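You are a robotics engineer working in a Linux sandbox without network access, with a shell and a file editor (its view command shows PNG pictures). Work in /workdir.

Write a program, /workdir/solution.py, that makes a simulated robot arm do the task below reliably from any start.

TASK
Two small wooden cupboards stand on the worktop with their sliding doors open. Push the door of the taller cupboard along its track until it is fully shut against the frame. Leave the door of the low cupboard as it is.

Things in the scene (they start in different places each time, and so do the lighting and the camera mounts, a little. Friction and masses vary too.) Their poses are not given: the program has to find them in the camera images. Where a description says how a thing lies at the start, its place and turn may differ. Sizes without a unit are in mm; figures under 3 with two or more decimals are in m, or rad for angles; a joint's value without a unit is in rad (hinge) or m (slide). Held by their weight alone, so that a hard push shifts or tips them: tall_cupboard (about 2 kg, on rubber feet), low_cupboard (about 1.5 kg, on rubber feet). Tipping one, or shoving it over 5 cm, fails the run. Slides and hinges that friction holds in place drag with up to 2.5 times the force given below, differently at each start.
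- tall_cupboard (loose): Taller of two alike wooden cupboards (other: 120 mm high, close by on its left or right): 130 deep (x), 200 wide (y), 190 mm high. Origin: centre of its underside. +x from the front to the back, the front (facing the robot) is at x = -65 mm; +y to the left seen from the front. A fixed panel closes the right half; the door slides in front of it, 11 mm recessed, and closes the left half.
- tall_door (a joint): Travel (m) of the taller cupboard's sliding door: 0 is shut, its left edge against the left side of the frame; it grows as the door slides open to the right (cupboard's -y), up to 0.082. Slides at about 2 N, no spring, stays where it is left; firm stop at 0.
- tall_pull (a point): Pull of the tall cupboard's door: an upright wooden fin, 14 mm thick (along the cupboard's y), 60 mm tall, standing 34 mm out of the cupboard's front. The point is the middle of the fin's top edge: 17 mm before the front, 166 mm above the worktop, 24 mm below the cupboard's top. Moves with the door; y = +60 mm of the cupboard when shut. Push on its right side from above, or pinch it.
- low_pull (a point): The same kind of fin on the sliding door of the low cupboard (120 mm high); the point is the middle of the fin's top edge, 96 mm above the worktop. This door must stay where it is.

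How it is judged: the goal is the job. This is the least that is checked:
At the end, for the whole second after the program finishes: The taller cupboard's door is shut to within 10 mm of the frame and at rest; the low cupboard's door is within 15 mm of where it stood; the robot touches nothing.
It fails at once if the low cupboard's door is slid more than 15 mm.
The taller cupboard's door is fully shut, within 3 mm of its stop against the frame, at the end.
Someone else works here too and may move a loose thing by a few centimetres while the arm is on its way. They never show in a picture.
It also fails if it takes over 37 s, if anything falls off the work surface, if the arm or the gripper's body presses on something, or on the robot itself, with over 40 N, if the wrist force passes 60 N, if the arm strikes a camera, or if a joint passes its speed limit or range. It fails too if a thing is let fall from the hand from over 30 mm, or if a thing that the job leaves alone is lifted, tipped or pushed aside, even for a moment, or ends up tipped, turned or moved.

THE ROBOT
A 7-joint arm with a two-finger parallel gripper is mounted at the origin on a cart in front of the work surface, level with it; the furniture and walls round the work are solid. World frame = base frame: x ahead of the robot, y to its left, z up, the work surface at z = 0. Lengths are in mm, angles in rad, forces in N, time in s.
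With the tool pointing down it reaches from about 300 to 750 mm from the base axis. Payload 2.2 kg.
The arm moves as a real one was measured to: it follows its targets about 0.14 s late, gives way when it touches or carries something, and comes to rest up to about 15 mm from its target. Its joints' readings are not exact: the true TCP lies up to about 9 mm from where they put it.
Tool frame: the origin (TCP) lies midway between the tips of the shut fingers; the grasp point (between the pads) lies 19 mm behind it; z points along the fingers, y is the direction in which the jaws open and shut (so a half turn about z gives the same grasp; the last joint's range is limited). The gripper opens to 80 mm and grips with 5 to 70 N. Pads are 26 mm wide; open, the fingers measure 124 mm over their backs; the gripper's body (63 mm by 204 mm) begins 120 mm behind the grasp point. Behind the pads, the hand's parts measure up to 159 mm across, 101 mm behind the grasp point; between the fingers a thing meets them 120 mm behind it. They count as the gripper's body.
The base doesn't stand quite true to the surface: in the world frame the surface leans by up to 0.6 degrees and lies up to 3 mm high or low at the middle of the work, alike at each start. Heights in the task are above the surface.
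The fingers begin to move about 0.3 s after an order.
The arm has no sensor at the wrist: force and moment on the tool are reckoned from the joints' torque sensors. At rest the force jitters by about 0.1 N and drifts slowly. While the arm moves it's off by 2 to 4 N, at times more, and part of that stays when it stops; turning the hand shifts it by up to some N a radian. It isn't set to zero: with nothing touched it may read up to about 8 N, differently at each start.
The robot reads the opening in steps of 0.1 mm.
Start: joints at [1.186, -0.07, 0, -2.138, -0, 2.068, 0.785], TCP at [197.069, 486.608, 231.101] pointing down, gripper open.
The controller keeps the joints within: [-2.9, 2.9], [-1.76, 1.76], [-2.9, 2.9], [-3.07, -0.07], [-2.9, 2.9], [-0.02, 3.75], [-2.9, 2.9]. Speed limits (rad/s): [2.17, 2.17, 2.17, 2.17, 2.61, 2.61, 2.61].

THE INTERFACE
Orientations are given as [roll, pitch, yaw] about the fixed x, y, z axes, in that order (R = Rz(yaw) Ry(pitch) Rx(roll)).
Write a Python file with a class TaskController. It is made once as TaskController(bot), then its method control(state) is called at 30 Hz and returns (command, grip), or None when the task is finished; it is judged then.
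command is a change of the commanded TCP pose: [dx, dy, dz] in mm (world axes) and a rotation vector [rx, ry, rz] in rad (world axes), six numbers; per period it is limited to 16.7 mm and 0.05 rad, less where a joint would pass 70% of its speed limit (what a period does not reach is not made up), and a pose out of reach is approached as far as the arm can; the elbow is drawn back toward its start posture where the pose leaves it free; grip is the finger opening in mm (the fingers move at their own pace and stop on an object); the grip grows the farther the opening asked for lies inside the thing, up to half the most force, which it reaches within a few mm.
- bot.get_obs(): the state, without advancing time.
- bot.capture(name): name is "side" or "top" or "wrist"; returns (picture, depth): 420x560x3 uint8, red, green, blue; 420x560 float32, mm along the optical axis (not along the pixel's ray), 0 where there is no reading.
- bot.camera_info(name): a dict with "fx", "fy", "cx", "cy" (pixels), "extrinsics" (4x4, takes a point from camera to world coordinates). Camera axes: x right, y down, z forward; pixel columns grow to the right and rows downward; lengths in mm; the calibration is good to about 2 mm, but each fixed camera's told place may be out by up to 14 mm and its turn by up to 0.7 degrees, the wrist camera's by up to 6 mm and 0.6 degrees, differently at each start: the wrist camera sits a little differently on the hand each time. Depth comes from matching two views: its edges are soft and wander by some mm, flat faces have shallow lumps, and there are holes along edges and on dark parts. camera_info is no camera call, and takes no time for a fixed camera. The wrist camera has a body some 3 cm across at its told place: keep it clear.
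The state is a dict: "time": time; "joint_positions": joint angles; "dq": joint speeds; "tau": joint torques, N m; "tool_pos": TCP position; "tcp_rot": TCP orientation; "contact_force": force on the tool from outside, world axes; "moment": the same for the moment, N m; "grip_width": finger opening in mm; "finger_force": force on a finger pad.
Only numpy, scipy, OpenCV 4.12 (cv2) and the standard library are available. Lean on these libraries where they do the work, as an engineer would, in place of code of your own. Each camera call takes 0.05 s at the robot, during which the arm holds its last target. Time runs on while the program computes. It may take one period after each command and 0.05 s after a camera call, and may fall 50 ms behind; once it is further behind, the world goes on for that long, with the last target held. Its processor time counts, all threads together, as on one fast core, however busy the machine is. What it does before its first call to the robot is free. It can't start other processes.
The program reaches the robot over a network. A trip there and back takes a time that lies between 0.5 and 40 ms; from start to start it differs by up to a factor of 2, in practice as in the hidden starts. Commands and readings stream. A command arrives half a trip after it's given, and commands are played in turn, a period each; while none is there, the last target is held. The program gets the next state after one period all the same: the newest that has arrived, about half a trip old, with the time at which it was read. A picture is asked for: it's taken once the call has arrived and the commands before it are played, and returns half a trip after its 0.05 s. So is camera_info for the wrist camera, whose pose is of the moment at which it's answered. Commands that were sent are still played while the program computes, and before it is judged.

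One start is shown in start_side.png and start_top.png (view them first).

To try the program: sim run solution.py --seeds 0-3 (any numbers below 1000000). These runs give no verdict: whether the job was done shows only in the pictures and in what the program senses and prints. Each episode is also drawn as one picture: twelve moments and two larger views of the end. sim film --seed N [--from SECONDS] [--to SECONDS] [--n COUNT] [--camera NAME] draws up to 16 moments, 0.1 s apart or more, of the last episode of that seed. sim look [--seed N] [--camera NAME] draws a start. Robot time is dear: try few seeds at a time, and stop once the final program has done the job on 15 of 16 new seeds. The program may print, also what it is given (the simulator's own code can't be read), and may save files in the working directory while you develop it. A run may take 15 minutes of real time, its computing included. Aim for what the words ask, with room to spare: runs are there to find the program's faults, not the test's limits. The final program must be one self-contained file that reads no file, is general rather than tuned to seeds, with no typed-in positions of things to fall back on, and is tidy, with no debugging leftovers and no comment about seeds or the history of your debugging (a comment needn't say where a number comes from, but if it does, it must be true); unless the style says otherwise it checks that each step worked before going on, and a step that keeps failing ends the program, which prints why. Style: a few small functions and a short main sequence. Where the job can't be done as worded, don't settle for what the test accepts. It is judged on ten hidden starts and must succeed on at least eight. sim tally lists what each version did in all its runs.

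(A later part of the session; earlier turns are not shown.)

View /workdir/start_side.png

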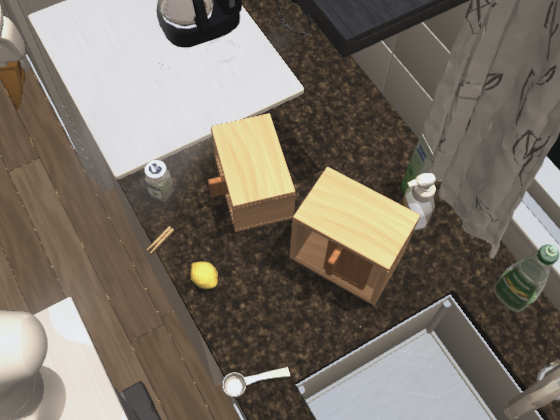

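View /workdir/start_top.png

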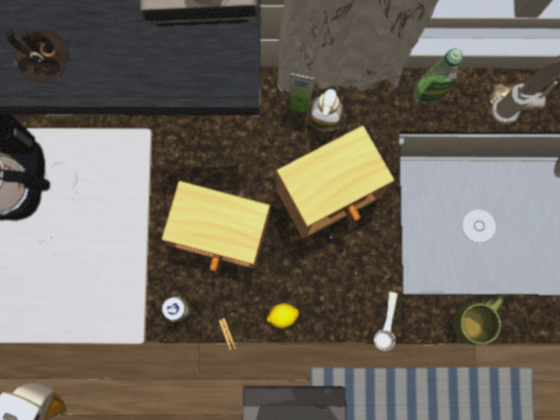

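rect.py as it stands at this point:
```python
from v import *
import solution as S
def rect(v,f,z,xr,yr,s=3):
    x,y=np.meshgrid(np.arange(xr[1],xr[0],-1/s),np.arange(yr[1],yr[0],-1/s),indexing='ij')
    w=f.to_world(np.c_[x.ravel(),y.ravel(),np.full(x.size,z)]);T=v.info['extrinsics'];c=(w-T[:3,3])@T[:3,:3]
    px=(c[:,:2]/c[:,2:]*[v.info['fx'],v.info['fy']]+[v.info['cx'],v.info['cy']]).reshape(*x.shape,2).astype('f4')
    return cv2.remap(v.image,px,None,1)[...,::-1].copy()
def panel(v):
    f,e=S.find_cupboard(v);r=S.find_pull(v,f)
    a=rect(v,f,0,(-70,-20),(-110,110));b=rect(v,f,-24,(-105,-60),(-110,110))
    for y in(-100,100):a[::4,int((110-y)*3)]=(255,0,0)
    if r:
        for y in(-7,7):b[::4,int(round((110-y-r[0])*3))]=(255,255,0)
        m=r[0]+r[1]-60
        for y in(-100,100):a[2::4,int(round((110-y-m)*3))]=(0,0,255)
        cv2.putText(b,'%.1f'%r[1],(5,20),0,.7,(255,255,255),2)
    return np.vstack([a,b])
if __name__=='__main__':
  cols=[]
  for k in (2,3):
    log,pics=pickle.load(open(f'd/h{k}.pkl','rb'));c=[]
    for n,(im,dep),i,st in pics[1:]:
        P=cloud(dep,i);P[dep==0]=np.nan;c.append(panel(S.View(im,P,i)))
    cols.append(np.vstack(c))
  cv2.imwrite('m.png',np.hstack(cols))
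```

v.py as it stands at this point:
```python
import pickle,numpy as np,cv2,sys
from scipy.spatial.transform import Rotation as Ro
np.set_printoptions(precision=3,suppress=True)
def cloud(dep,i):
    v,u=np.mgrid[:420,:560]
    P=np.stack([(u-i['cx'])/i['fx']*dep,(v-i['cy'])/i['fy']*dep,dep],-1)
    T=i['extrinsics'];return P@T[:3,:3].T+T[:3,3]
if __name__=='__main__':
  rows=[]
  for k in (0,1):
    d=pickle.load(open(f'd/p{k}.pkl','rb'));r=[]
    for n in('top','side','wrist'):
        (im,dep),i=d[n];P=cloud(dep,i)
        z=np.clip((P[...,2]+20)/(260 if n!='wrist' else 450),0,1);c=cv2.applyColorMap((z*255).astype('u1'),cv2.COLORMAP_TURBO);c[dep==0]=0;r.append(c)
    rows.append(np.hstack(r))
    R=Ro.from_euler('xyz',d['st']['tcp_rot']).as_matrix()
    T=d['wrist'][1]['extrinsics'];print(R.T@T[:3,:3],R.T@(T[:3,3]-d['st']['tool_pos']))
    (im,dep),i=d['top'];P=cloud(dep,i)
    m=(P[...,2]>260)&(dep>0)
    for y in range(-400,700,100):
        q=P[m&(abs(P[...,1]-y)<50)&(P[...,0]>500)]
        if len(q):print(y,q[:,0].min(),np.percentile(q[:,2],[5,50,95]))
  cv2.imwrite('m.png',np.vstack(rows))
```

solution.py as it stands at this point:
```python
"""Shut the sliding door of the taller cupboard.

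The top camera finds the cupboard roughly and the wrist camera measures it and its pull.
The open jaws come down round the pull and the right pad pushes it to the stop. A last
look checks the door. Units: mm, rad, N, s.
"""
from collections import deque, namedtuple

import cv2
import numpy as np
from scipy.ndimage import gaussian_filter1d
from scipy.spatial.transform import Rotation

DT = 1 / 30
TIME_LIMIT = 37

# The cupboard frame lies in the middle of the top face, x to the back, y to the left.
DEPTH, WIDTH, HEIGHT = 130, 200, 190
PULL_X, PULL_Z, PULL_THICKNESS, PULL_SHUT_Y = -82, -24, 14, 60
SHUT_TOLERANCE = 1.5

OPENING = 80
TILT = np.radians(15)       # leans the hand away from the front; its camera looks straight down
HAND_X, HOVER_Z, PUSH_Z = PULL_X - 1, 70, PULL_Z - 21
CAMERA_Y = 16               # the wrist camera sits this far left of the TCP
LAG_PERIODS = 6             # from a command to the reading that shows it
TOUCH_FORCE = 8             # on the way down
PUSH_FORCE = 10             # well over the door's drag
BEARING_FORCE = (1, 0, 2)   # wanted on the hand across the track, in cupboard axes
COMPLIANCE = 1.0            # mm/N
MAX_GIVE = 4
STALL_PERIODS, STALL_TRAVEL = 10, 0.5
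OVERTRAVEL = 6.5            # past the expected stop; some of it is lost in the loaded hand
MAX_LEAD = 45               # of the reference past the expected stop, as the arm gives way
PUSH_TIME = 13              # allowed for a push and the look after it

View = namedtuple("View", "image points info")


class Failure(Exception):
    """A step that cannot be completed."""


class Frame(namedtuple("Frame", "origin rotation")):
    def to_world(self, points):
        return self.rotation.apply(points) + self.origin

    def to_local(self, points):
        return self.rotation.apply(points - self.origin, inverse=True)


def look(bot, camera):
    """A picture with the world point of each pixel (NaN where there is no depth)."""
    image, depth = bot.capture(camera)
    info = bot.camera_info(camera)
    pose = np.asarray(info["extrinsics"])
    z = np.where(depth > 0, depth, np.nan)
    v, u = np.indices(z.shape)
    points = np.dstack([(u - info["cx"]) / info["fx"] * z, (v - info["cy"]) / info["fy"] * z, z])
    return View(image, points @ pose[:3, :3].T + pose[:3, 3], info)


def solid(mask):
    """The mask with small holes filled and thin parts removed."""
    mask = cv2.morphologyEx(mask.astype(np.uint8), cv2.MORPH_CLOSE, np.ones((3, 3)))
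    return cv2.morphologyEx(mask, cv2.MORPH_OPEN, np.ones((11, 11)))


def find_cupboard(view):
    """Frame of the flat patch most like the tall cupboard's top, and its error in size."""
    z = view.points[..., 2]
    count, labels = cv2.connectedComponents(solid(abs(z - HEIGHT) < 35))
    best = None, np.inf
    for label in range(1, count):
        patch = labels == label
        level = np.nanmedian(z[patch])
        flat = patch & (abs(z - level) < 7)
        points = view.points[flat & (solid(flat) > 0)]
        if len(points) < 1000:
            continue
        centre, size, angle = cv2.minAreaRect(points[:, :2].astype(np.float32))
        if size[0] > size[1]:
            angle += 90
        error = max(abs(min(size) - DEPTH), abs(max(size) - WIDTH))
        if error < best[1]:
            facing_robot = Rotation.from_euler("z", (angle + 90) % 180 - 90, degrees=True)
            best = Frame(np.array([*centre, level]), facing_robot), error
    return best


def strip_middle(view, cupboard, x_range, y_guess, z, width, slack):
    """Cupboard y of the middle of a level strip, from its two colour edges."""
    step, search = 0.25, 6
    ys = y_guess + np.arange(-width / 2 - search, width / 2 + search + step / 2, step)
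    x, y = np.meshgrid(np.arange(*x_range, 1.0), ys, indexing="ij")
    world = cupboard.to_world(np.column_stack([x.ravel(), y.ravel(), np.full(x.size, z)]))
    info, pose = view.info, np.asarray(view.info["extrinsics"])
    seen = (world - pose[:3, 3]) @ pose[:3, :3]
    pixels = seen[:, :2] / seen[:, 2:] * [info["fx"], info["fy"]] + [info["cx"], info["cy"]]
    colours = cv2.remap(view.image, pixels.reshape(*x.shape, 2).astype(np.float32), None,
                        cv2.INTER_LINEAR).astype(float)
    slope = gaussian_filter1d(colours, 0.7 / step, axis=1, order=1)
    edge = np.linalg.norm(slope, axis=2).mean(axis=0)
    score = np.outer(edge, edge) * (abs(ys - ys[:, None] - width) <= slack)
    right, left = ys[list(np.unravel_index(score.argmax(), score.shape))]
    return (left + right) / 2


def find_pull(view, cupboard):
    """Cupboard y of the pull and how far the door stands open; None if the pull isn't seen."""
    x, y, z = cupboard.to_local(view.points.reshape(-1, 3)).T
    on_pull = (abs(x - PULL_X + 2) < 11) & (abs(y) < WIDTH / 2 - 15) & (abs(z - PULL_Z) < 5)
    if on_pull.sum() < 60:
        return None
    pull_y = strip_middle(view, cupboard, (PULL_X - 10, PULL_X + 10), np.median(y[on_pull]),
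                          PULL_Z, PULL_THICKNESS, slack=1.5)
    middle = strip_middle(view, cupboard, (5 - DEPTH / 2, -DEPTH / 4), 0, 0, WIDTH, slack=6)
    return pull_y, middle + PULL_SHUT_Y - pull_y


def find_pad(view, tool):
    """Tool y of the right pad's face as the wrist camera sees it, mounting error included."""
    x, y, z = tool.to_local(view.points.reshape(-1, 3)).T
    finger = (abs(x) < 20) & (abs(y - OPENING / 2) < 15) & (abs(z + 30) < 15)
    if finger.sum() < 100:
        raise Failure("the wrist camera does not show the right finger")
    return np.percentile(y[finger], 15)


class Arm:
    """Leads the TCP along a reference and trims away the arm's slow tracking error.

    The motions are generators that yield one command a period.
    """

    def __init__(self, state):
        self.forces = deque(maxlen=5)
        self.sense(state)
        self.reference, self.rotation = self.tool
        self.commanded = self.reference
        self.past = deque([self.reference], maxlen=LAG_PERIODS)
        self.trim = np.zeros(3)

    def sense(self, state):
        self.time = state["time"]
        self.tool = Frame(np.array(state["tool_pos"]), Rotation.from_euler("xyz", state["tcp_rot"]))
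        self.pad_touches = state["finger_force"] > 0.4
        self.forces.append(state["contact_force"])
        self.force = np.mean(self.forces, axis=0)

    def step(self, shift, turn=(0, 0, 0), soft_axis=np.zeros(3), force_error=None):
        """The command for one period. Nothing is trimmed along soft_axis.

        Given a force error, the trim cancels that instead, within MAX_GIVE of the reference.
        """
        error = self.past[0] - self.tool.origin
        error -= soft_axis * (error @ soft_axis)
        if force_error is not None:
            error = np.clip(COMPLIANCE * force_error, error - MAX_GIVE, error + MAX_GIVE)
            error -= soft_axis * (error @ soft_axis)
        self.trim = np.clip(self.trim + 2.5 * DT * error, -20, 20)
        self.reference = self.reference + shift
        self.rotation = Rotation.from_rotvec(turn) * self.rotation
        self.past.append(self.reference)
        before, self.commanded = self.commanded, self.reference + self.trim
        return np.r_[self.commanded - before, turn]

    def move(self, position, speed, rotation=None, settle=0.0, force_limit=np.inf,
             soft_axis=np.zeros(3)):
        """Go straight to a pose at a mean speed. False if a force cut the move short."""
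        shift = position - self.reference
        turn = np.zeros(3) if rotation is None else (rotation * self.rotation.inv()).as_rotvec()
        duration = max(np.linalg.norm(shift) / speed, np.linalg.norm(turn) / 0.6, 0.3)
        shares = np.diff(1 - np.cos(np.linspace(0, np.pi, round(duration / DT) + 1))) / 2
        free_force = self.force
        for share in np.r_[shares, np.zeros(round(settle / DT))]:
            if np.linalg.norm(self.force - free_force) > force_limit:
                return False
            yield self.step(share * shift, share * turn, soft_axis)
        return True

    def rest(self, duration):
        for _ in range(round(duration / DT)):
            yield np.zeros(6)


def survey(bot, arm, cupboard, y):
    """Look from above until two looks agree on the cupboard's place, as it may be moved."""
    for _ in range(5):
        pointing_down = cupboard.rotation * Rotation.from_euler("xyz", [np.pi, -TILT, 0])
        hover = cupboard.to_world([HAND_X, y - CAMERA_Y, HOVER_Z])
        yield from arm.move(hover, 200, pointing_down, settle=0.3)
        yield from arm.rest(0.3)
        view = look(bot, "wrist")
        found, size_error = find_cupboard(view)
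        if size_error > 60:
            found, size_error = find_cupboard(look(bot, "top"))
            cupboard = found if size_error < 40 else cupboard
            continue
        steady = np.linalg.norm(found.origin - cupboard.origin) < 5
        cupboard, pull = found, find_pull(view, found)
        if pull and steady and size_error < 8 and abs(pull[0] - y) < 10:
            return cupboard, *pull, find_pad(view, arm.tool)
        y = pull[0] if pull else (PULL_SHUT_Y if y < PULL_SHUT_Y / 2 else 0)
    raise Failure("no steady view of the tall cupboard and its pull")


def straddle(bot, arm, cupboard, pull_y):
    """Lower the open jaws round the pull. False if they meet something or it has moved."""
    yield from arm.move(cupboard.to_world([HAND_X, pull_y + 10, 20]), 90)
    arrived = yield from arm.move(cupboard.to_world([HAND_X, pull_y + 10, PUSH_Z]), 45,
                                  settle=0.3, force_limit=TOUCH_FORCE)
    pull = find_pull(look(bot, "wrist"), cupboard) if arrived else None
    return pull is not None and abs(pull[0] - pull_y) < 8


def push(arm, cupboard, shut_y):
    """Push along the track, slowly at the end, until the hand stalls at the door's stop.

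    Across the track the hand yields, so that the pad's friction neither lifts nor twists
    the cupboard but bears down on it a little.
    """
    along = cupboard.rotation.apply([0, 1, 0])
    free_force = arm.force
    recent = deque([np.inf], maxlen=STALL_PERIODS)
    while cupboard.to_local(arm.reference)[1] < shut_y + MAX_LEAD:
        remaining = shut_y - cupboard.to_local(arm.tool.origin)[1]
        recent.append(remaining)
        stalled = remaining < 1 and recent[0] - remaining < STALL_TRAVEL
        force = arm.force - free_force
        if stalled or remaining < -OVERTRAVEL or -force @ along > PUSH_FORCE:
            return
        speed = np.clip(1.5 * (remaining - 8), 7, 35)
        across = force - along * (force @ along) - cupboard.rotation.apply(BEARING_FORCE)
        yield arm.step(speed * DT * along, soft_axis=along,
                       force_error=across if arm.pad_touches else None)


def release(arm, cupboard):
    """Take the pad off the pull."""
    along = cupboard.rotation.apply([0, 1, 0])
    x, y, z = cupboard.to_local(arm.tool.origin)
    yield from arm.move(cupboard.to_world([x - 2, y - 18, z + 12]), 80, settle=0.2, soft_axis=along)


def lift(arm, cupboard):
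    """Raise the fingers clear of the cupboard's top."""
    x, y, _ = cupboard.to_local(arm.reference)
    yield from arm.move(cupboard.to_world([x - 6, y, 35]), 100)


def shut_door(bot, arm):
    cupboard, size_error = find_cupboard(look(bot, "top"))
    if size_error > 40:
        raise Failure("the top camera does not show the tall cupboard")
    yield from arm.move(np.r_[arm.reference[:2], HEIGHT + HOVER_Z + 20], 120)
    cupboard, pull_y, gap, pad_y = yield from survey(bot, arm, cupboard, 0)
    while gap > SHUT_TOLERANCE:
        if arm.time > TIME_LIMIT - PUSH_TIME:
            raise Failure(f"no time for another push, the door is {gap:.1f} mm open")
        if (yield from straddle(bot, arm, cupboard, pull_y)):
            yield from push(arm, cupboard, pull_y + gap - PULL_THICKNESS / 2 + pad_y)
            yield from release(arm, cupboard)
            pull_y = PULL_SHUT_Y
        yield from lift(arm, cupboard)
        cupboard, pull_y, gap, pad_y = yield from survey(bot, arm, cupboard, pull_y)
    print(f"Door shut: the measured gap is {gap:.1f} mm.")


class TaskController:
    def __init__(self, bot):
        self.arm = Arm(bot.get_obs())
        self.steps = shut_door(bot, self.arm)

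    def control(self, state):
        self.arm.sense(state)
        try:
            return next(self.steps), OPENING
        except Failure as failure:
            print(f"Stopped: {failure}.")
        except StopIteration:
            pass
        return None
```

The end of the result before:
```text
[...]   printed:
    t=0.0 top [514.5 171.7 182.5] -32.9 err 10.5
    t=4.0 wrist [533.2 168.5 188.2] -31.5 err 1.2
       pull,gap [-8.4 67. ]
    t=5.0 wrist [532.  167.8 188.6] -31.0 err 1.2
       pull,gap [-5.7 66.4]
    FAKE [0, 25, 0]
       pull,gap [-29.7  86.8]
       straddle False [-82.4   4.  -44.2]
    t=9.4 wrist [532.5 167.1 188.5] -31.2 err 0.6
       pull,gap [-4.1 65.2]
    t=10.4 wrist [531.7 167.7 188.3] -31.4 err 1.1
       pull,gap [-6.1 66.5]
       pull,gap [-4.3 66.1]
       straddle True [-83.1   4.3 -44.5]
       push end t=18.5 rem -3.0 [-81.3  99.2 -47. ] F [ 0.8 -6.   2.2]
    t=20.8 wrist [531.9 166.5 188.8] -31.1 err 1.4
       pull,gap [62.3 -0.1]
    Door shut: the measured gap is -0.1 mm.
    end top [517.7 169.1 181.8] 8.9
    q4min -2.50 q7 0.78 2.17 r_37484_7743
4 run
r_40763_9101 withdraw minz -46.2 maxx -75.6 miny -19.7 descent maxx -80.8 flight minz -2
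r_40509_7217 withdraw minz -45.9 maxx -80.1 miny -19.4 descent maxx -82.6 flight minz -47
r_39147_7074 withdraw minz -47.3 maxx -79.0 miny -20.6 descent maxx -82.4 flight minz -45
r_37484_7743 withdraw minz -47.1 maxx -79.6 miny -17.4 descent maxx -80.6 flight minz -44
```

```bash
cd /workdir; python3 - <<'E'
s=open('solution.py').read()
def rep(a,b):
    global s
    assert s.count(a)==1,a
    s=s.replace(a,b)
rep("PULL_X - 1, 70","PULL_X - 5, 70")
rep('''def shut_door(bot, arm):
    cupboard, size_error = find_cupboard(look(bot, "top"))
    if size_error > 40:
        raise Failure("the top camera does not show the tall cupboard")
''','''def shut_door(bot, arm):
    cupboard = locate(bot)
''')
rep('''def survey(''','''def locate(bot):
    """The cupboard's rough place, from the top camera."""
    for _ in range(3):
        cupboard, size_error = find_cupboard(look(bot, "top"))
        if size_error < 40:
            return cupboard
    raise Failure("the top camera does not show the tall cupboard")


def survey(''')
rep('''            found, size_error = find_cupboard(look(bot, "top"))
            cupboard = found if size_error < 40 else cupboard
''','''            cupboard = locate(bot)
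''')
rep('''    """Look from above until two looks agree on the cupboard's place, as it may be moved."""
''','''    """Look down on the pull, expected at y, until two looks agree on the cupboard's place.

    Returns the cupboard's frame, the pull's y, the door's gap and the right pad's offset.
    """
''')
rep('''        error -= soft_axis * (error @ soft_axis)
        if force_error is not None:
            error = np.clip(COMPLIANCE * force_error, error - MAX_GIVE, error + MAX_GIVE)
            error -= soft_axis * (error @ soft_axis)
''','''        error -= soft_axis * (error @ soft_axis)
        if force_error is not None:
            give = COMPLIANCE * force_error - error
            error += give * MAX_GIVE / max(np.linalg.norm(give), MAX_GIVE)
''')
rep("MAX_GIVE = 4","MAX_GIVE = 5")
open('solution.py','w').write(s)
E
cat solution.py; sim run solution.py --seeds 100-107
```

```text
"""Shut the sliding door of the taller cupboard.

The top camera finds the cupboard roughly and the wrist camera measures it and its pull.
The open jaws come down round the pull and the right pad pushes it to the stop. A last
look checks the door. Units: mm, rad, N, s.
"""
from collections import deque, namedtuple

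import cv2
import numpy as np
from scipy.ndimage import gaussian_filter1d
from scipy.spatial.transform import Rotation

DT = 1 / 30
TIME_LIMIT = 37

# The cupboard frame lies in the middle of the top face, x to the back, y to the left.
DEPTH, WIDTH, HEIGHT = 130, 200, 190
PULL_X, PULL_Z, PULL_THICKNESS, PULL_SHUT_Y = -82, -24, 14, 60
SHUT_TOLERANCE = 1.5

OPENING = 80
TILT = np.radians(15)       # leans the hand away from the front; its camera looks straight down
HAND_X, HOVER_Z, PUSH_Z = PULL_X - 5, 70, PULL_Z - 21
CAMERA_Y = 16               # the wrist camera sits this far left of the TCP
LAG_PERIODS = 6             # from a command to the reading that shows it
TOUCH_FORCE = 8             # on the way down
PUSH_FORCE = 10             # well over the door's drag
BEARING_FORCE = (1, 0, 2)   # wanted on the hand across the track, in cupboard axes
COMPLIANCE = 1.0            # mm/N
MAX_GIVE = 5
STALL_PERIODS, STALL_TRAVEL = 10, 0.5
OVERTRAVEL = 6.5            # past the expected stop; some of it is lost in the loaded hand
MAX_LEAD = 45               # of the reference past the expected stop, as the arm gives way
PUSH_TIME = 13              # allowed for a push and the look after it

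View = namedtuple("View", "image points info")


class Failure(Exception):
    """A step that cannot be completed."""


class Frame(namedtuple("Frame", "origin rotation")):
    def to_world(self, points):
        return self.rotation.apply(points) + self.origin

    def to_local(self, points):
        return self.rotation.apply(points - self.origin, inverse=True)


def look(bot, camera):
    """A picture with the world point of each pixel (NaN where there is no depth)."""
    image, depth = bot.capture(camera)
    info = bot.camera_info(camera)
    pose = np.asarray(info["extrinsics"])
    z = np.where(depth > 0, depth, np.nan)
    v, u = np.indices(z.shape)
    points = np.dstack([(u - info["cx"]) / info["fx"] * z, (v - info["cy"]) / info["fy"] * z, z])
    return View(image, points @ pose[:3, :3].T + pose[:3, 3], info)


def solid(mask):
    """The mask with small holes filled and thin parts removed."""
    mask = cv2.morphologyEx(mask.astype(np.uint8), cv2.MORPH_CLOSE, np.ones((3, 3)))
    return cv2.morphologyEx(mask, cv2.MORPH_OPEN, np.ones((11, 11)))


def find_cupboard(view):
    """Frame of the flat patch most like the tall cupboard's top, and its error in size."""
    z = view.points[..., 2]
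    count, labels = cv2.connectedComponents(solid(abs(z - HEIGHT) < 35))
    best = None, np.inf
    for label in range(1, count):
        patch = labels == label
        level = np.nanmedian(z[patch])
        flat = patch & (abs(z - level) < 7)
        points = view.points[flat & (solid(flat) > 0)]
        if len(points) < 1000:
            continue
        centre, size, angle = cv2.minAreaRect(points[:, :2].astype(np.float32))
        if size[0] > size[1]:
            angle += 90
        error = max(abs(min(size) - DEPTH), abs(max(size) - WIDTH))
        if error < best[1]:
            facing_robot = Rotation.from_euler("z", (angle + 90) % 180 - 90, degrees=True)
            best = Frame(np.array([*centre, level]), facing_robot), error
    return best


def strip_middle(view, cupboard, x_range, y_guess, z, width, slack):
    """Cupboard y of the middle of a level strip, from its two colour edges."""
    step, search = 0.25, 6
    ys = y_guess + np.arange(-width / 2 - search, width / 2 + search + step / 2, step)
    x, y = np.meshgrid(np.arange(*x_range, 1.0), ys, indexing="ij")
    world = cupboard.to_world(np.column_stack([x.ravel(), y.ravel(), np.full(x.size, z)]))
    info, pose = view.info, np.asarray(view.info["extrinsics"])
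    seen = (world - pose[:3, 3]) @ pose[:3, :3]
    pixels = seen[:, :2] / seen[:, 2:] * [info["fx"], info["fy"]] + [info["cx"], info["cy"]]
    colours = cv2.remap(view.image, pixels.reshape(*x.shape, 2).astype(np.float32), None,
                        cv2.INTER_LINEAR).astype(float)
    slope = gaussian_filter1d(colours, 0.7 / step, axis=1, order=1)
    edge = np.linalg.norm(slope, axis=2).mean(axis=0)
    score = np.outer(edge, edge) * (abs(ys - ys[:, None] - width) <= slack)
    right, left = ys[list(np.unravel_index(score.argmax(), score.shape))]
    return (left + right) / 2


def find_pull(view, cupboard):
    """Cupboard y of the pull and how far the door stands open; None if the pull isn't seen."""
    x, y, z = cupboard.to_local(view.points.reshape(-1, 3)).T
    on_pull = (abs(x - PULL_X + 2) < 11) & (abs(y) < WIDTH / 2 - 15) & (abs(z - PULL_Z) < 5)
    if on_pull.sum() < 60:
        return None
    pull_y = strip_middle(view, cupboard, (PULL_X - 10, PULL_X + 10), np.median(y[on_pull]),
                          PULL_Z, PULL_THICKNESS, slack=1.5)
    middle = strip_middle(view, cupboard, (5 - DEPTH / 2, -DEPTH / 4), 0, 0, WIDTH, slack=6)
    return pull_y, middle + PULL_SHUT_Y - pull_y


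def find_pad(view, tool):
    """Tool y of the right pad's face as the wrist camera sees it, mounting error included."""
    x, y, z = tool.to_local(view.points.reshape(-1, 3)).T
    finger = (abs(x) < 20) & (abs(y - OPENING / 2) < 15) & (abs(z + 30) < 15)
    if finger.sum() < 100:
        raise Failure("the wrist camera does not show the right finger")
    return np.percentile(y[finger], 15)


class Arm:
    """Leads the TCP along a reference and trims away the arm's slow tracking error.

    The motions are generators that yield one command a period.
    """

    def __init__(self, state):
        self.forces = deque(maxlen=5)
        self.sense(state)
        self.reference, self.rotation = self.tool
        self.commanded = self.reference
        self.past = deque([self.reference], maxlen=LAG_PERIODS)
        self.trim = np.zeros(3)

    def sense(self, state):
        self.time = state["time"]
        self.tool = Frame(np.array(state["tool_pos"]), Rotation.from_euler("xyz", state["tcp_rot"]))
        self.pad_touches = state["finger_force"] > 0.4
        self.forces.append(state["contact_force"])
        self.force = np.mean(self.forces, axis=0)

    def step(self, shift, turn=(0, 0, 0), soft_axis=np.zeros(3), force_error=None):
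        """The command for one period. Nothing is trimmed along soft_axis.

        Given a force error, the trim cancels that instead, within MAX_GIVE of the reference.
        """
        error = self.past[0] - self.tool.origin
        error -= soft_axis * (error @ soft_axis)
        if force_error is not None:
            give = COMPLIANCE * force_error - error
            error += give * MAX_GIVE / max(np.linalg.norm(give), MAX_GIVE)
        self.trim = np.clip(self.trim + 2.5 * DT * error, -20, 20)
        self.reference = self.reference + shift
        self.rotation = Rotation.from_rotvec(turn) * self.rotation
        self.past.append(self.reference)
        before, self.commanded = self.commanded, self.reference + self.trim
        return np.r_[self.commanded - before, turn]

    def move(self, position, speed, rotation=None, settle=0.0, force_limit=np.inf,
             soft_axis=np.zeros(3)):
        """Go straight to a pose at a mean speed. False if a force cut the move short."""
        shift = position - self.reference
        turn = np.zeros(3) if rotation is None else (rotation * self.rotation.inv()).as_rotvec()
        duration = max(np.linalg.norm(shift) / speed, np.linalg.norm(turn) / 0.6, 0.3)
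        shares = np.diff(1 - np.cos(np.linspace(0, np.pi, round(duration / DT) + 1))) / 2
        free_force = self.force
        for share in np.r_[shares, np.zeros(round(settle / DT))]:
            if np.linalg.norm(self.force - free_force) > force_limit:
                return False
            yield self.step(share * shift, share * turn, soft_axis)
        return True

    def rest(self, duration):
        for _ in range(round(duration / DT)):
            yield np.zeros(6)


def locate(bot):
    """The cupboard's rough place, from the top camera."""
    for _ in range(3):
        cupboard, size_error = find_cupboard(look(bot, "top"))
        if size_error < 40:
            return cupboard
    raise Failure("the top camera does not show the tall cupboard")


def survey(bot, arm, cupboard, y):
    """Look down on the pull, expected at y, until two looks agree on the cupboard's place.

    Returns the cupboard's frame, the pull's y, the door's gap and the right pad's offset.
    """
    for _ in range(5):
        pointing_down = cupboard.rotation * Rotation.from_euler("xyz", [np.pi, -TILT, 0])
        hover = cupboard.to_world([HAND_X, y - CAMERA_Y, HOVER_Z])
        yield from arm.move(hover, 200, pointing_down, settle=0.3)
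        yield from arm.rest(0.3)
        view = look(bot, "wrist")
        found, size_error = find_cupboard(view)
        if size_error > 60:
            cupboard = locate(bot)
            continue
        steady = np.linalg.norm(found.origin - cupboard.origin) < 5
        cupboard, pull = found, find_pull(view, found)
        if pull and steady and size_error < 8 and abs(pull[0] - y) < 10:
            return cupboard, *pull, find_pad(view, arm.tool)
        y = pull[0] if pull else (PULL_SHUT_Y if y < PULL_SHUT_Y / 2 else 0)
    raise Failure("no steady view of the tall cupboard and its pull")


def straddle(bot, arm, cupboard, pull_y):
    """Lower the open jaws round the pull. False if they meet something or it has moved."""
    yield from arm.move(cupboard.to_world([HAND_X, pull_y + 10, 20]), 90)
    arrived = yield from arm.move(cupboard.to_world([HAND_X, pull_y + 10, PUSH_Z]), 45,
                                  settle=0.3, force_limit=TOUCH_FORCE)
    pull = find_pull(look(bot, "wrist"), cupboard) if arrived else None
    return pull is not None and abs(pull[0] - pull_y) < 8


def push(arm, cupboard, shut_y):
    """Push along the track, slowly at the end, until the hand stalls at the door's stop.

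    Across the track the hand yields, so that the pad's friction neither lifts nor twists
    the cupboard but bears down on it a little.
    """
    along = cupboard.rotation.apply([0, 1, 0])
    free_force = arm.force
    recent = deque([np.inf], maxlen=STALL_PERIODS)
    while cupboard.to_local(arm.reference)[1] < shut_y + MAX_LEAD:
        remaining = shut_y - cupboard.to_local(arm.tool.origin)[1]
        recent.append(remaining)
        stalled = remaining < 1 and recent[0] - remaining < STALL_TRAVEL
        force = arm.force - free_force
        if stalled or remaining < -OVERTRAVEL or -force @ along > PUSH_FORCE:
            return
        speed = np.clip(1.5 * (remaining - 8), 7, 35)
        across = force - along * (force @ along) - cupboard.rotation.apply(BEARING_FORCE)
        yield arm.step(speed * DT * along, soft_axis=along,
                       force_error=across if arm.pad_touches else None)


def release(arm, cupboard):
    """Take the pad off the pull."""
    along = cupboard.rotation.apply([0, 1, 0])
    x, y, z = cupboard.to_local(arm.tool.origin)
    yield from arm.move(cupboard.to_world([x - 2, y - 18, z + 12]), 80, settle=0.2, soft_axis=along)


def lift(arm, cupboard):
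    """Raise the fingers clear of the cupboard's top."""
    x, y, _ = cupboard.to_local(arm.reference)
    yield from arm.move(cupboard.to_world([x - 6, y, 35]), 100)


def shut_door(bot, arm):
    cupboard = locate(bot)
    yield from arm.move(np.r_[arm.reference[:2], HEIGHT + HOVER_Z + 20], 120)
    cupboard, pull_y, gap, pad_y = yield from survey(bot, arm, cupboard, 0)
    while gap > SHUT_TOLERANCE:
        if arm.time > TIME_LIMIT - PUSH_TIME:
            raise Failure(f"no time for another push, the door is {gap:.1f} mm open")
        if (yield from straddle(bot, arm, cupboard, pull_y)):
            yield from push(arm, cupboard, pull_y + gap - PULL_THICKNESS / 2 + pad_y)
            yield from release(arm, cupboard)
            pull_y = PULL_SHUT_Y
        yield from lift(arm, cupboard)
        cupboard, pull_y, gap, pad_y = yield from survey(bot, arm, cupboard, pull_y)
    print(f"Door shut: the measured gap is {gap:.1f} mm.")


class TaskController:
    def __init__(self, bot):
        self.arm = Arm(bot.get_obs())
        self.steps = shut_door(bot, self.arm)

    def control(self, state):
        self.arm.sense(state)
        try:
            return next(self.steps), OPENING
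        except Failure as failure:
            print(f"Stopped: {failure}.")
        except StopIteration:
            pass
        return None
seed 100: ran (15.01 s)
  peaks (forces smoothed over 0.04 s; joint_speed as a share of its limit): {'wrist_N': 3.46, 'joint_speed': 0.21}
  printed:
    Door shut: the measured gap is 0.2 mm.
seed 101: ran (15.01 s)
  peaks (forces smoothed over 0.04 s; joint_speed as a share of its limit): {'wrist_N': 5.66, 'joint_speed': 0.27}
  printed:
    Door shut: the measured gap is -0.2 mm.
seed 102: ran (15.27 s)
  peaks (forces smoothed over 0.04 s; joint_speed as a share of its limit): {'wrist_N': 5.98, 'joint_speed': 0.25}
  printed:
    Door shut: the measured gap is -0.4 mm.
seed 103: ran (17.31 s)
  peaks (forces smoothed over 0.04 s; joint_speed as a share of its limit): {'wrist_N': 6.91, 'joint_speed': 0.22}
  printed:
    Door shut: the measured gap is 0.4 mm.
seed 104: ran (15.76 s)
  peaks (forces smoothed over 0.04 s; joint_speed as a share of its limit): {'wrist_N': 6.03, 'joint_speed': 0.22}
  printed:
    Door shut: the measured gap is -0.1 mm.
seed 105: ran (15.56 s, 0.05 s of it while the program computed)
  peaks (forces smoothed over 0.04 s; joint_speed as a share of its limit): {'wrist_N': 5.65, 'joint_speed': 0.21}
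  printed:
    Door shut: the measured gap is -3.2 mm.
seed 106: ran (16.79 s)
  peaks (forces smoothed over 0.04 s; joint_speed as a share of its limit): {'wrist_N': 4.18, 'joint_speed': 0.23}
  printed:
    Door shut: the measured gap is 0.4 mm.
seed 107: ran (15.64 s)
  peaks (forces smoothed over 0.04 s; joint_speed as a share of its limit): {'wrist_N': 4.13, 'joint_speed': 0.21}
  printed:
    Door shut: the measured gap is 0.3 mm.
seed 100 drawn, picture: /workdir/pics/film_37_100.png
seed 101 drawn, picture: /workdir/pics/film_37_101.png
seed 102 drawn, picture: /workdir/pics/film_37_102.png
seed 103 drawn, picture: /workdir/pics/film_37_103.png
seed 104 drawn, picture: /workdir/pics/film_37_104.png
seed 105 drawn, picture: /workdir/pics/film_37_105.png
seed 106 drawn, picture: /workdir/pics/film_37_106.png
seed 107 drawn, picture: /workdir/pics/film_37_107.png
8 run
```

```bash
cd /workdir; cat solution.py hook.py > dev.py; sim run dev.py --seeds 105 | tee out.txt; cat > one.py <<'E'
from rect import *
L=pickle.load(open(f'd/{sys.argv[1]}.pkl','rb'));v=L['views'][-1];V=S.View(v[2],v[3].astype(float),v[4])
p=cv2.resize(panel(V),None,fx=2,fy=2)
z=np.nan_to_num(V.points[...,2]);c=cv2.applyColorMap((np.clip((z-100)/150,0,1)*255).astype('u1'),cv2.COLORMAP_TURBO)
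cv2.imwrite('m.png',np.vstack([p,np.hstack([v[2][...,::-1],c,np.zeros((420,200,3),'u1')])]))
E
python3 one.py $(grep -o 'r_[0-9]*_[0-9]*' out.txt)
```

View /workdir/m.png

```text
seed 105: ran (15.59 s)
  peaks (forces smoothed over 0.04 s; joint_speed as a share of its limit): {'wrist_N': 5.68, 'joint_speed': 0.21}
  printed:
    t=0.0 top [571.2 211.3 185.3] 5.1 err 12.5
    t=3.1 wrist [566.  183.  191.7] 6.7 err 2.4
       pull,gap [ 6.2 54.9]
    t=4.1 wrist [564.7 184.1 191.2] 6.7 err 2.0
       pull,gap [ 5.1 54.9]
       pull,gap [ 7.1 61.1]
       straddle True [-86.8  15.2 -45.2]
       push end t=11.8 rem -2.9 [-86.2 102.7 -45.8] F [ 1.2 -4.9  2.9]
    t=14.1 wrist [566.7 183.5 191.9] 6.8 err 2.1
       pull,gap [61.6 -3. ]
    Door shut: the measured gap is -3.0 mm.
    end top [572.2 212.9 185.7] 11.5
    q4min -2.56 q7 0.78 1.41 r_39224_10001
seed 105 drawn, picture: /workdir/pics/film_38_105.png
1 run
```

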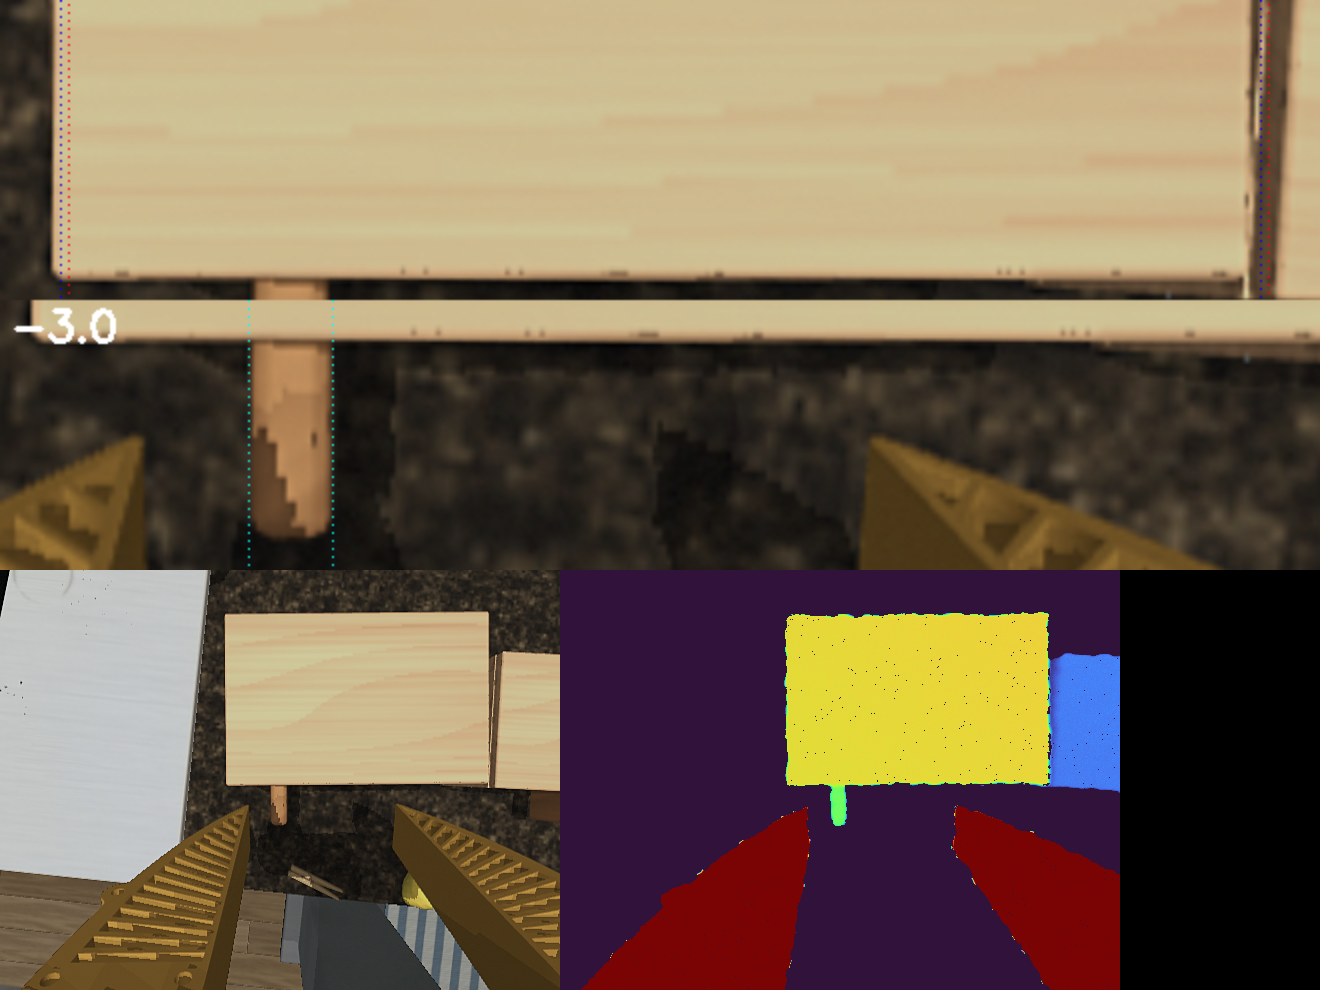

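```bash
cd /workdir; cat > w.py <<'E'
from v import *
import glob,re
src=open('solution.py').read().replace("    return (left + right) / 2","    W.append(left-right)\n    return (left + right) / 2")
for name,s in (('old',src),('new',src.replace("0, 0, WIDTH, slack=6","0, 0, WIDTH - 1.5, slack=1.5"))):
    g={'W':[]};exec(s,g);print(name)
    for n in sorted(glob.glob('d/r_*.pkl')):
        L=pickle.load(open(n,'rb'));o=[]
        for v in L['views'][1:]:
            V=g['View'](v[2],v[3].astype(float),v[4]);f,e=g['find_cupboard'](V)
            if e<8:
                r=g['find_pull'](V,f)
                if r:o.append('%5.1f/%.1f'%(r[1],g['W'][-1]))
        print(n,*o)
E
python3 w.py
```

```text
old
d/r_37484_7743.pkl  67.0/197.8  66.4/197.5  65.2/197.8  66.5/197.8  -0.1/198.5
d/r_37695_8183.pkl  62.0/199.2  61.2/198.5  -0.1/199.2
d/r_37826_7920.pkl  79.5/197.5  79.4/197.2   0.7/197.5
d/r_37863_7247.pkl  73.5/202.8  74.9/200.0  -0.8/200.8
d/r_38092_7888.pkl  59.9/198.2  60.2/198.0   0.4/199.0
d/r_38249_6250.pkl  49.0/198.8  48.9/198.8  -0.1/199.0
d/r_39077_7213.pkl  67.4/197.5  67.8/197.2   0.0/198.0
d/r_39147_7074.pkl  78.3/199.2  78.0/198.8  81.7/198.8  78.3/199.0   0.1/199.2
d/r_39224_10001.pkl  54.9/199.2  54.9/199.0  -3.0/205.2
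d/r_39684_8797.pkl  60.8/200.2  60.9/200.5  -0.2/200.2
d/r_39753_8328.pkl  46.0/198.8  45.7/198.8  -0.5/199.8
d/r_40137_8029.pkl  63.9/197.8  63.5/197.8   0.3/198.0
d/r_40192_6791.pkl  79.2/198.2  78.8/198.0  -0.0/199.5
d/r_40509_7217.pkl  48.2/200.8  48.8/198.0  48.8/198.8  49.1/198.2   0.3/198.5
d/r_40763_9101.pkl  77.4/198.8  77.5/199.2  77.7/199.5  77.7/199.2   0.1/199.0
new
d/r_37484_7743.pkl  67.0/197.8  66.4/197.5  65.2/197.8  66.5/197.8  -0.1/198.5
d/r_37695_8183.pkl  62.0/199.2  61.2/198.5  -0.1/199.2
d/r_37826_7920.pkl  79.5/197.5  79.4/197.2   0.7/197.5
d/r_37863_7247.pkl  75.0/199.8  74.9/200.0  -0.2/199.5
d/r_38092_7888.pkl  59.9/198.2  60.2/198.0   0.4/199.0
d/r_38249_6250.pkl  49.0/198.8  48.9/198.8  -0.1/199.0
d/r_39077_7213.pkl  67.4/197.5  67.8/197.2   0.0/198.0
d/r_39147_7074.pkl  78.3/199.2  78.0/198.8  81.7/198.8  78.3/199.0   0.1/199.2
d/r_39224_10001.pkl  54.9/199.2  54.9/199.0  -0.1/199.5
d/r_39684_8797.pkl  60.7/200.0  60.9/200.0  -0.3/200.0
d/r_39753_8328.pkl  46.0/198.8  45.7/198.8  -0.5/199.8
d/r_40137_8029.pkl  63.9/197.8  63.5/197.8   0.3/198.0
d/r_40192_6791.pkl  79.2/198.2  78.8/198.0  -0.0/199.5
d/r_40509_7217.pkl  48.3/200.0  48.8/198.0  48.8/198.8  49.1/198.2   0.3/198.5
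d/r_40763_9101.pkl  77.4/198.8  77.5/199.2  77.7/199.5  77.7/199.2   0.1/199.0
```

```bash
cd /workdir; python3 - <<'E'
s=open('solution.py').read()
def rep(a,b):
    global s
    assert s.count(a)==1,a
    s=s.replace(a,b)
rep("0, 0, WIDTH, slack=6)","0, 0, TOP_SPAN, slack=1.5)")
rep("SHUT_TOLERANCE = 1.5\n","TOP_SPAN = WIDTH - 1.5      # the top's colour edges lie slightly inside its outline\nSHUT_TOLERANCE = 1.5\n")
rep('''        if pull and steady and size_error < 8 and abs(pull[0] - y) < 10:
''','''        pull_well_seen = pull and abs(pull[0] - y) < 10 and pull[1] > -SHUT_TOLERANCE
        if steady and size_error < 8 and pull_well_seen:
''')
open('solution.py','w').write(s)
E
sim run solution.py --seeds 200-207 | tee f1.txt | grep -v -e drawn -e printed
```

```bash
cd /workdir; sim run solution.py --seeds 208-215 | tee f2.txt | grep -v -e drawn -e printed
python3 - <<'E'
import re,cv2,numpy as np
fs=re.findall(r'/workdir/pics/\S+',open('f1.txt').read()+open('f2.txt').read())
t=[]
for f in fs:
    im=cv2.imread(f)
    a=cv2.resize(np.hstack([im[:225,:300],im[450:675,900:]]),(480,180));b=cv2.resize(im[675:],(480,180))
    c=np.vstack([a,b]);cv2.putText(c,f[-7:-4],(200,20),0,.7,(0,0,255),2);t.append(c)
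cv2.imwrite('m.png',np.vstack([np.hstack(t[i:i+4]) for i in range(0,16,4)]))
E
```

View /workdir/m.png

```text
seed 200: ran (15.41 s)
  peaks (forces smoothed over 0.04 s; joint_speed as a share of its limit): {'wrist_N': 4.12, 'joint_speed': 0.2}
    Door shut: the measured gap is 0.1 mm.
seed 201: ran (16.53 s)
  peaks (forces smoothed over 0.04 s; joint_speed as a share of its limit): {'wrist_N': 6.45, 'joint_speed': 0.19}
    Door shut: the measured gap is -0.6 mm.
seed 202: ran (16.24 s)
  peaks (forces smoothed over 0.04 s; joint_speed as a share of its limit): {'wrist_N': 5.47, 'joint_speed': 0.22}
    Door shut: the measured gap is 0.1 mm.
seed 203: ran (16.04 s)
  peaks (forces smoothed over 0.04 s; joint_speed as a share of its limit): {'wrist_N': 5.87, 'joint_speed': 0.23}
    Door shut: the measured gap is 0.4 mm.
seed 204: ran (16.35 s)
  peaks (forces smoothed over 0.04 s; joint_speed as a share of its limit): {'wrist_N': 5.52, 'joint_speed': 0.2}
    Door shut: the measured gap is 0.4 mm.
seed 205: ran (16.22 s)
  peaks (forces smoothed over 0.04 s; joint_speed as a share of its limit): {'wrist_N': 5.15, 'joint_speed': 0.2}
    Door shut: the measured gap is 0.2 mm.
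seed 206: ran (16.45 s)
  peaks (forces smoothed over 0.04 s; joint_speed as a share of its limit): {'wrist_N': 5.87, 'joint_speed': 0.2}
    Door shut: the measured gap is 0.2 mm.
seed 207: ran (16.12 s, 0.05 s of it while the program computed)
  peaks (forces smoothed over 0.04 s; joint_speed as a share of its limit): {'wrist_N': 4.48, 'joint_speed': 0.25}
    Door shut: the measured gap is 0.3 mm.
8 run
```

```text
seed 208: ran (15.53 s)
  peaks (forces smoothed over 0.04 s; joint_speed as a share of its limit): {'wrist_N': 5.37, 'joint_speed': 0.22}
    Door shut: the measured gap is 0.2 mm.
seed 209: ran (16.29 s)
  peaks (forces smoothed over 0.04 s; joint_speed as a share of its limit): {'wrist_N': 4.76, 'joint_speed': 0.24}
    Door shut: the measured gap is 0.5 mm.
seed 210: ran (17.32 s)
  peaks (forces smoothed over 0.04 s; joint_speed as a share of its limit): {'wrist_N': 6.62, 'joint_speed': 0.21}
    Door shut: the measured gap is -0.0 mm.
seed 211: ran (16.43 s)
  peaks (forces smoothed over 0.04 s; joint_speed as a share of its limit): {'wrist_N': 6.23, 'joint_speed': 0.21}
    Door shut: the measured gap is 0.5 mm.
seed 212: ran (17.3 s)
  peaks (forces smoothed over 0.04 s; joint_speed as a share of its limit): {'wrist_N': 3.98, 'joint_speed': 0.25}
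    Door shut: the measured gap is 0.2 mm.
seed 213: ran (16.12 s)
  peaks (forces smoothed over 0.04 s; joint_speed as a share of its limit): {'wrist_N': 7.04, 'joint_speed': 0.22}
    Door shut: the measured gap is 0.1 mm.
seed 214: ran (16.29 s, 0.05 s of it while the program computed)
  peaks (forces smoothed over 0.04 s; joint_speed as a share of its limit): {'wrist_N': 6.28, 'joint_speed': 0.25}
    Door shut: the measured gap is -0.4 mm.
seed 215: ran (15.6 s)
  peaks (forces smoothed over 0.04 s; joint_speed as a share of its limit): {'wrist_N': 4.94, 'joint_speed': 0.2}
    Door shut: the measured gap is -0.0 mm.
8 run
```

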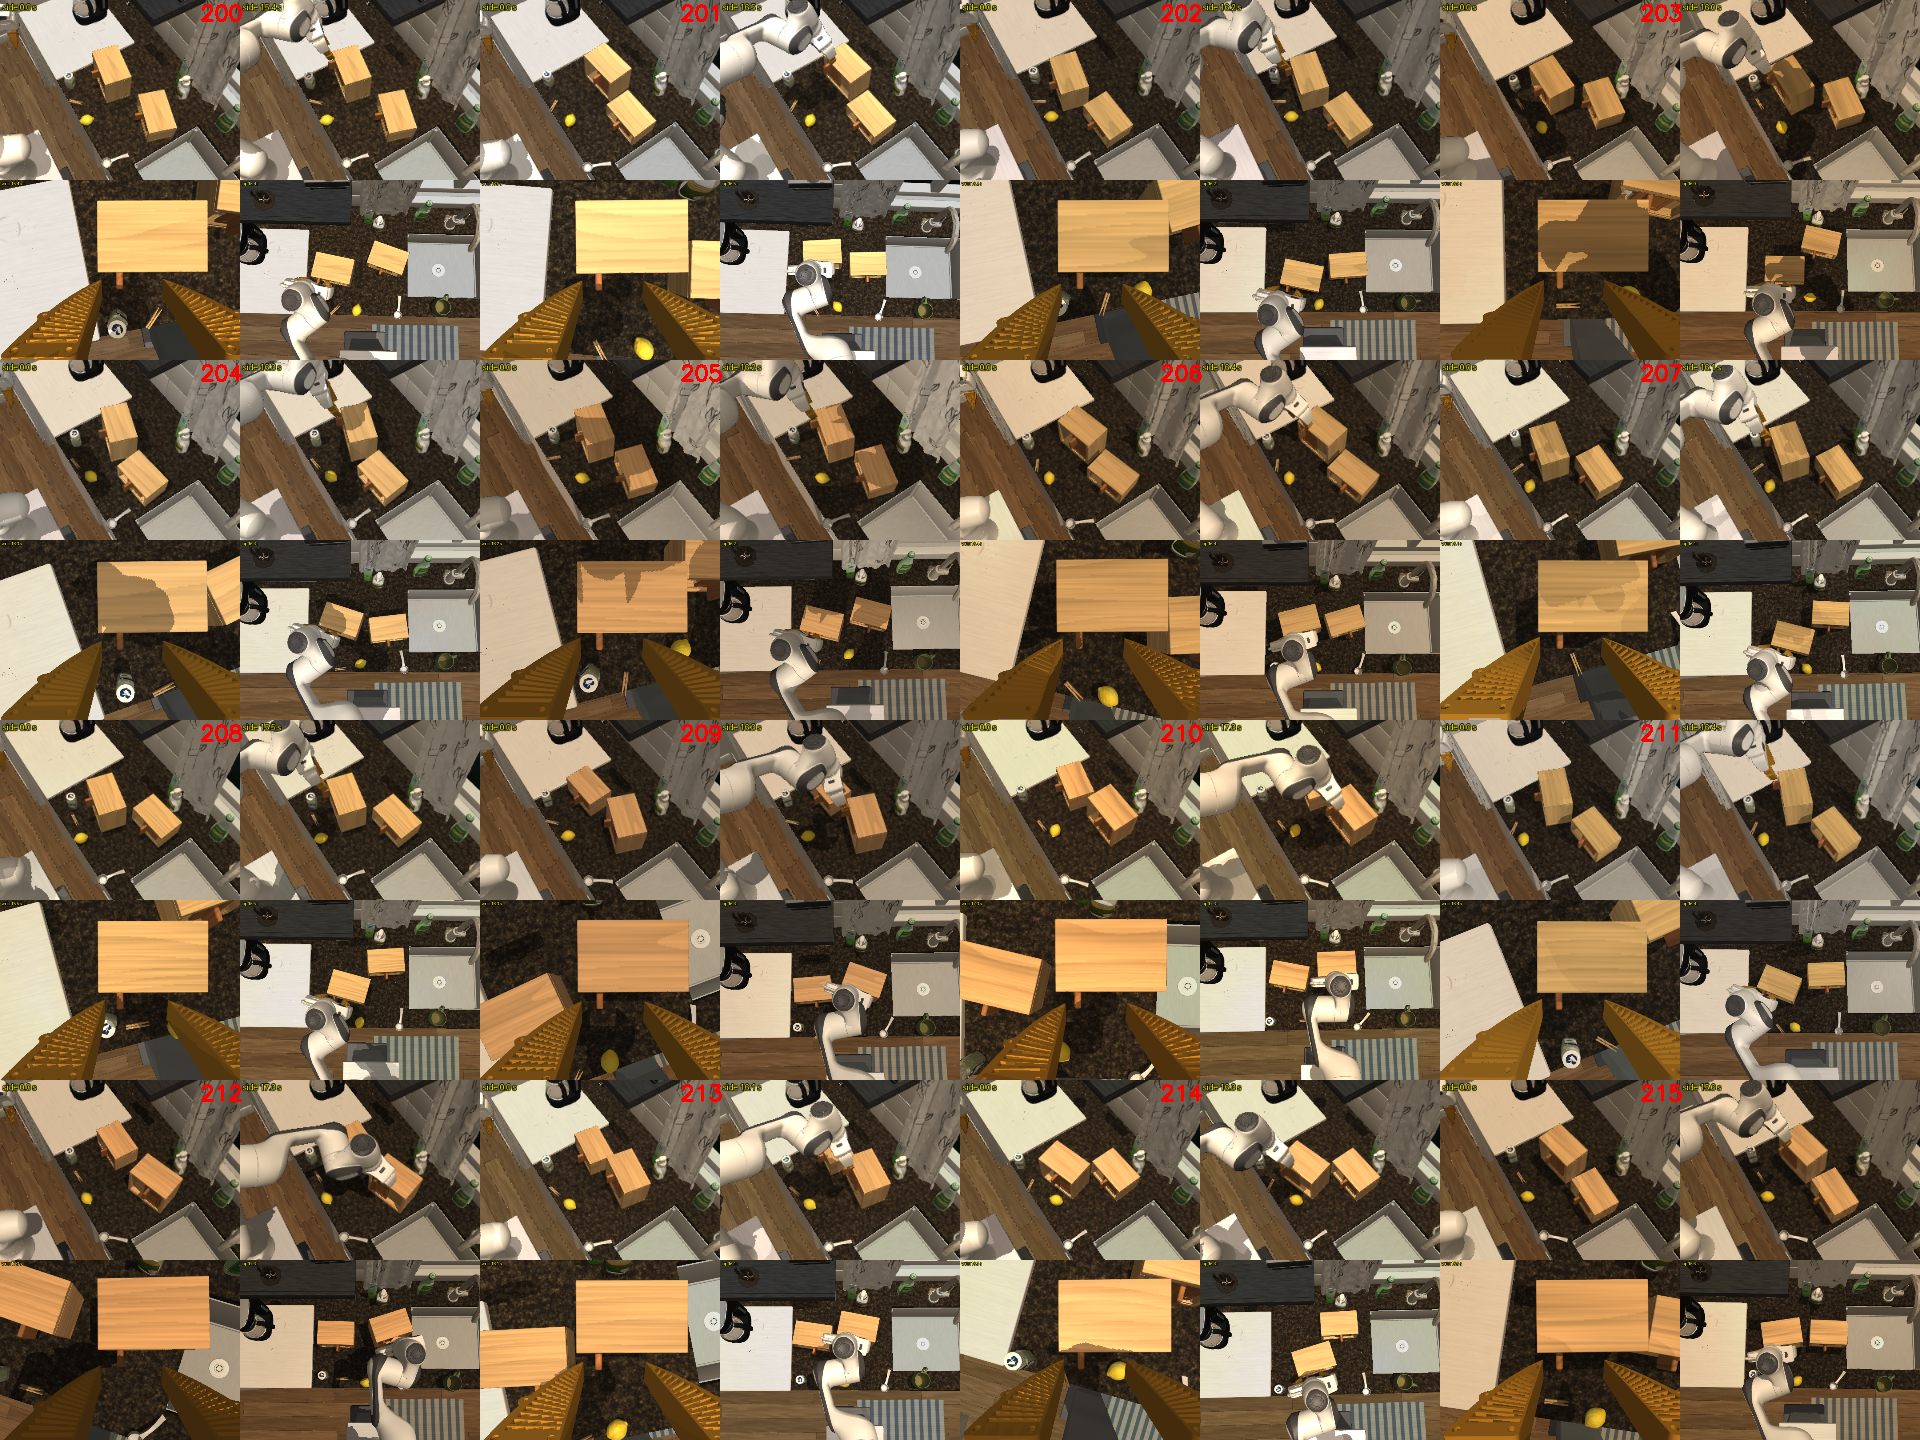

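```bash
cd /workdir; sim tally; rm -rf d __pycache__ probe.py dev.py hook.py fake.py off.py v.py v2.py v3.py rect.py pl.py cl.py one.py w.py m.png out.txt f1.txt f2.txt; ls
```

```text
version 1, probe.py: 2 runs, on seeds 0-1; peak wrist force 0 N, highest fall 0 mm, largest shift of a thing to be left alone 0 mm
version 2, probe.py: 2 runs, on seeds 2-3; peak wrist force 1 N, highest fall 0 mm, largest shift of a thing to be left alone 0 mm
version 3, dev.py: 3 runs, on seeds 0-2; peak wrist force 7 N, highest fall 0 mm, largest shift of a thing to be left alone 4 mm
version 4, dev.py: 6 runs, on seeds 0-5; peak wrist force 7 N, highest fall 0 mm, largest shift of a thing to be left alone 3 mm
version 5, dev.py: 6 runs, on seeds 0,3,6-9; peak wrist force 6 N, highest fall 0 mm, largest shift of a thing to be left alone 5 mm
version 6, dev.py: 6 runs, on seeds 0,3,10-13; peak wrist force 7 N, highest fall 0 mm, largest shift of a thing to be left alone 0 mm
version 7, dev.py: 4 runs, on seeds 0,3,10-11; peak wrist force 20 N, highest fall 0 mm, largest shift of a thing to be left alone 0 mm
version 8, solution.py: 8 runs, on seeds 100-107; peak wrist force 7 N, highest fall 0 mm, largest shift of a thing to be left alone 0 mm
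version 9, dev.py: 1 runs, on seeds 105; peak wrist force 6 N, highest fall 0 mm, largest shift of a thing to be left alone 0 mm
version 10, solution.py as it stands: 16 runs, on seeds 200-215; peak wrist force 7 N, highest fall 0 mm, largest shift of a thing to be left alone 0 mm
pics
solution.py
start_side.png
start_top.png
```

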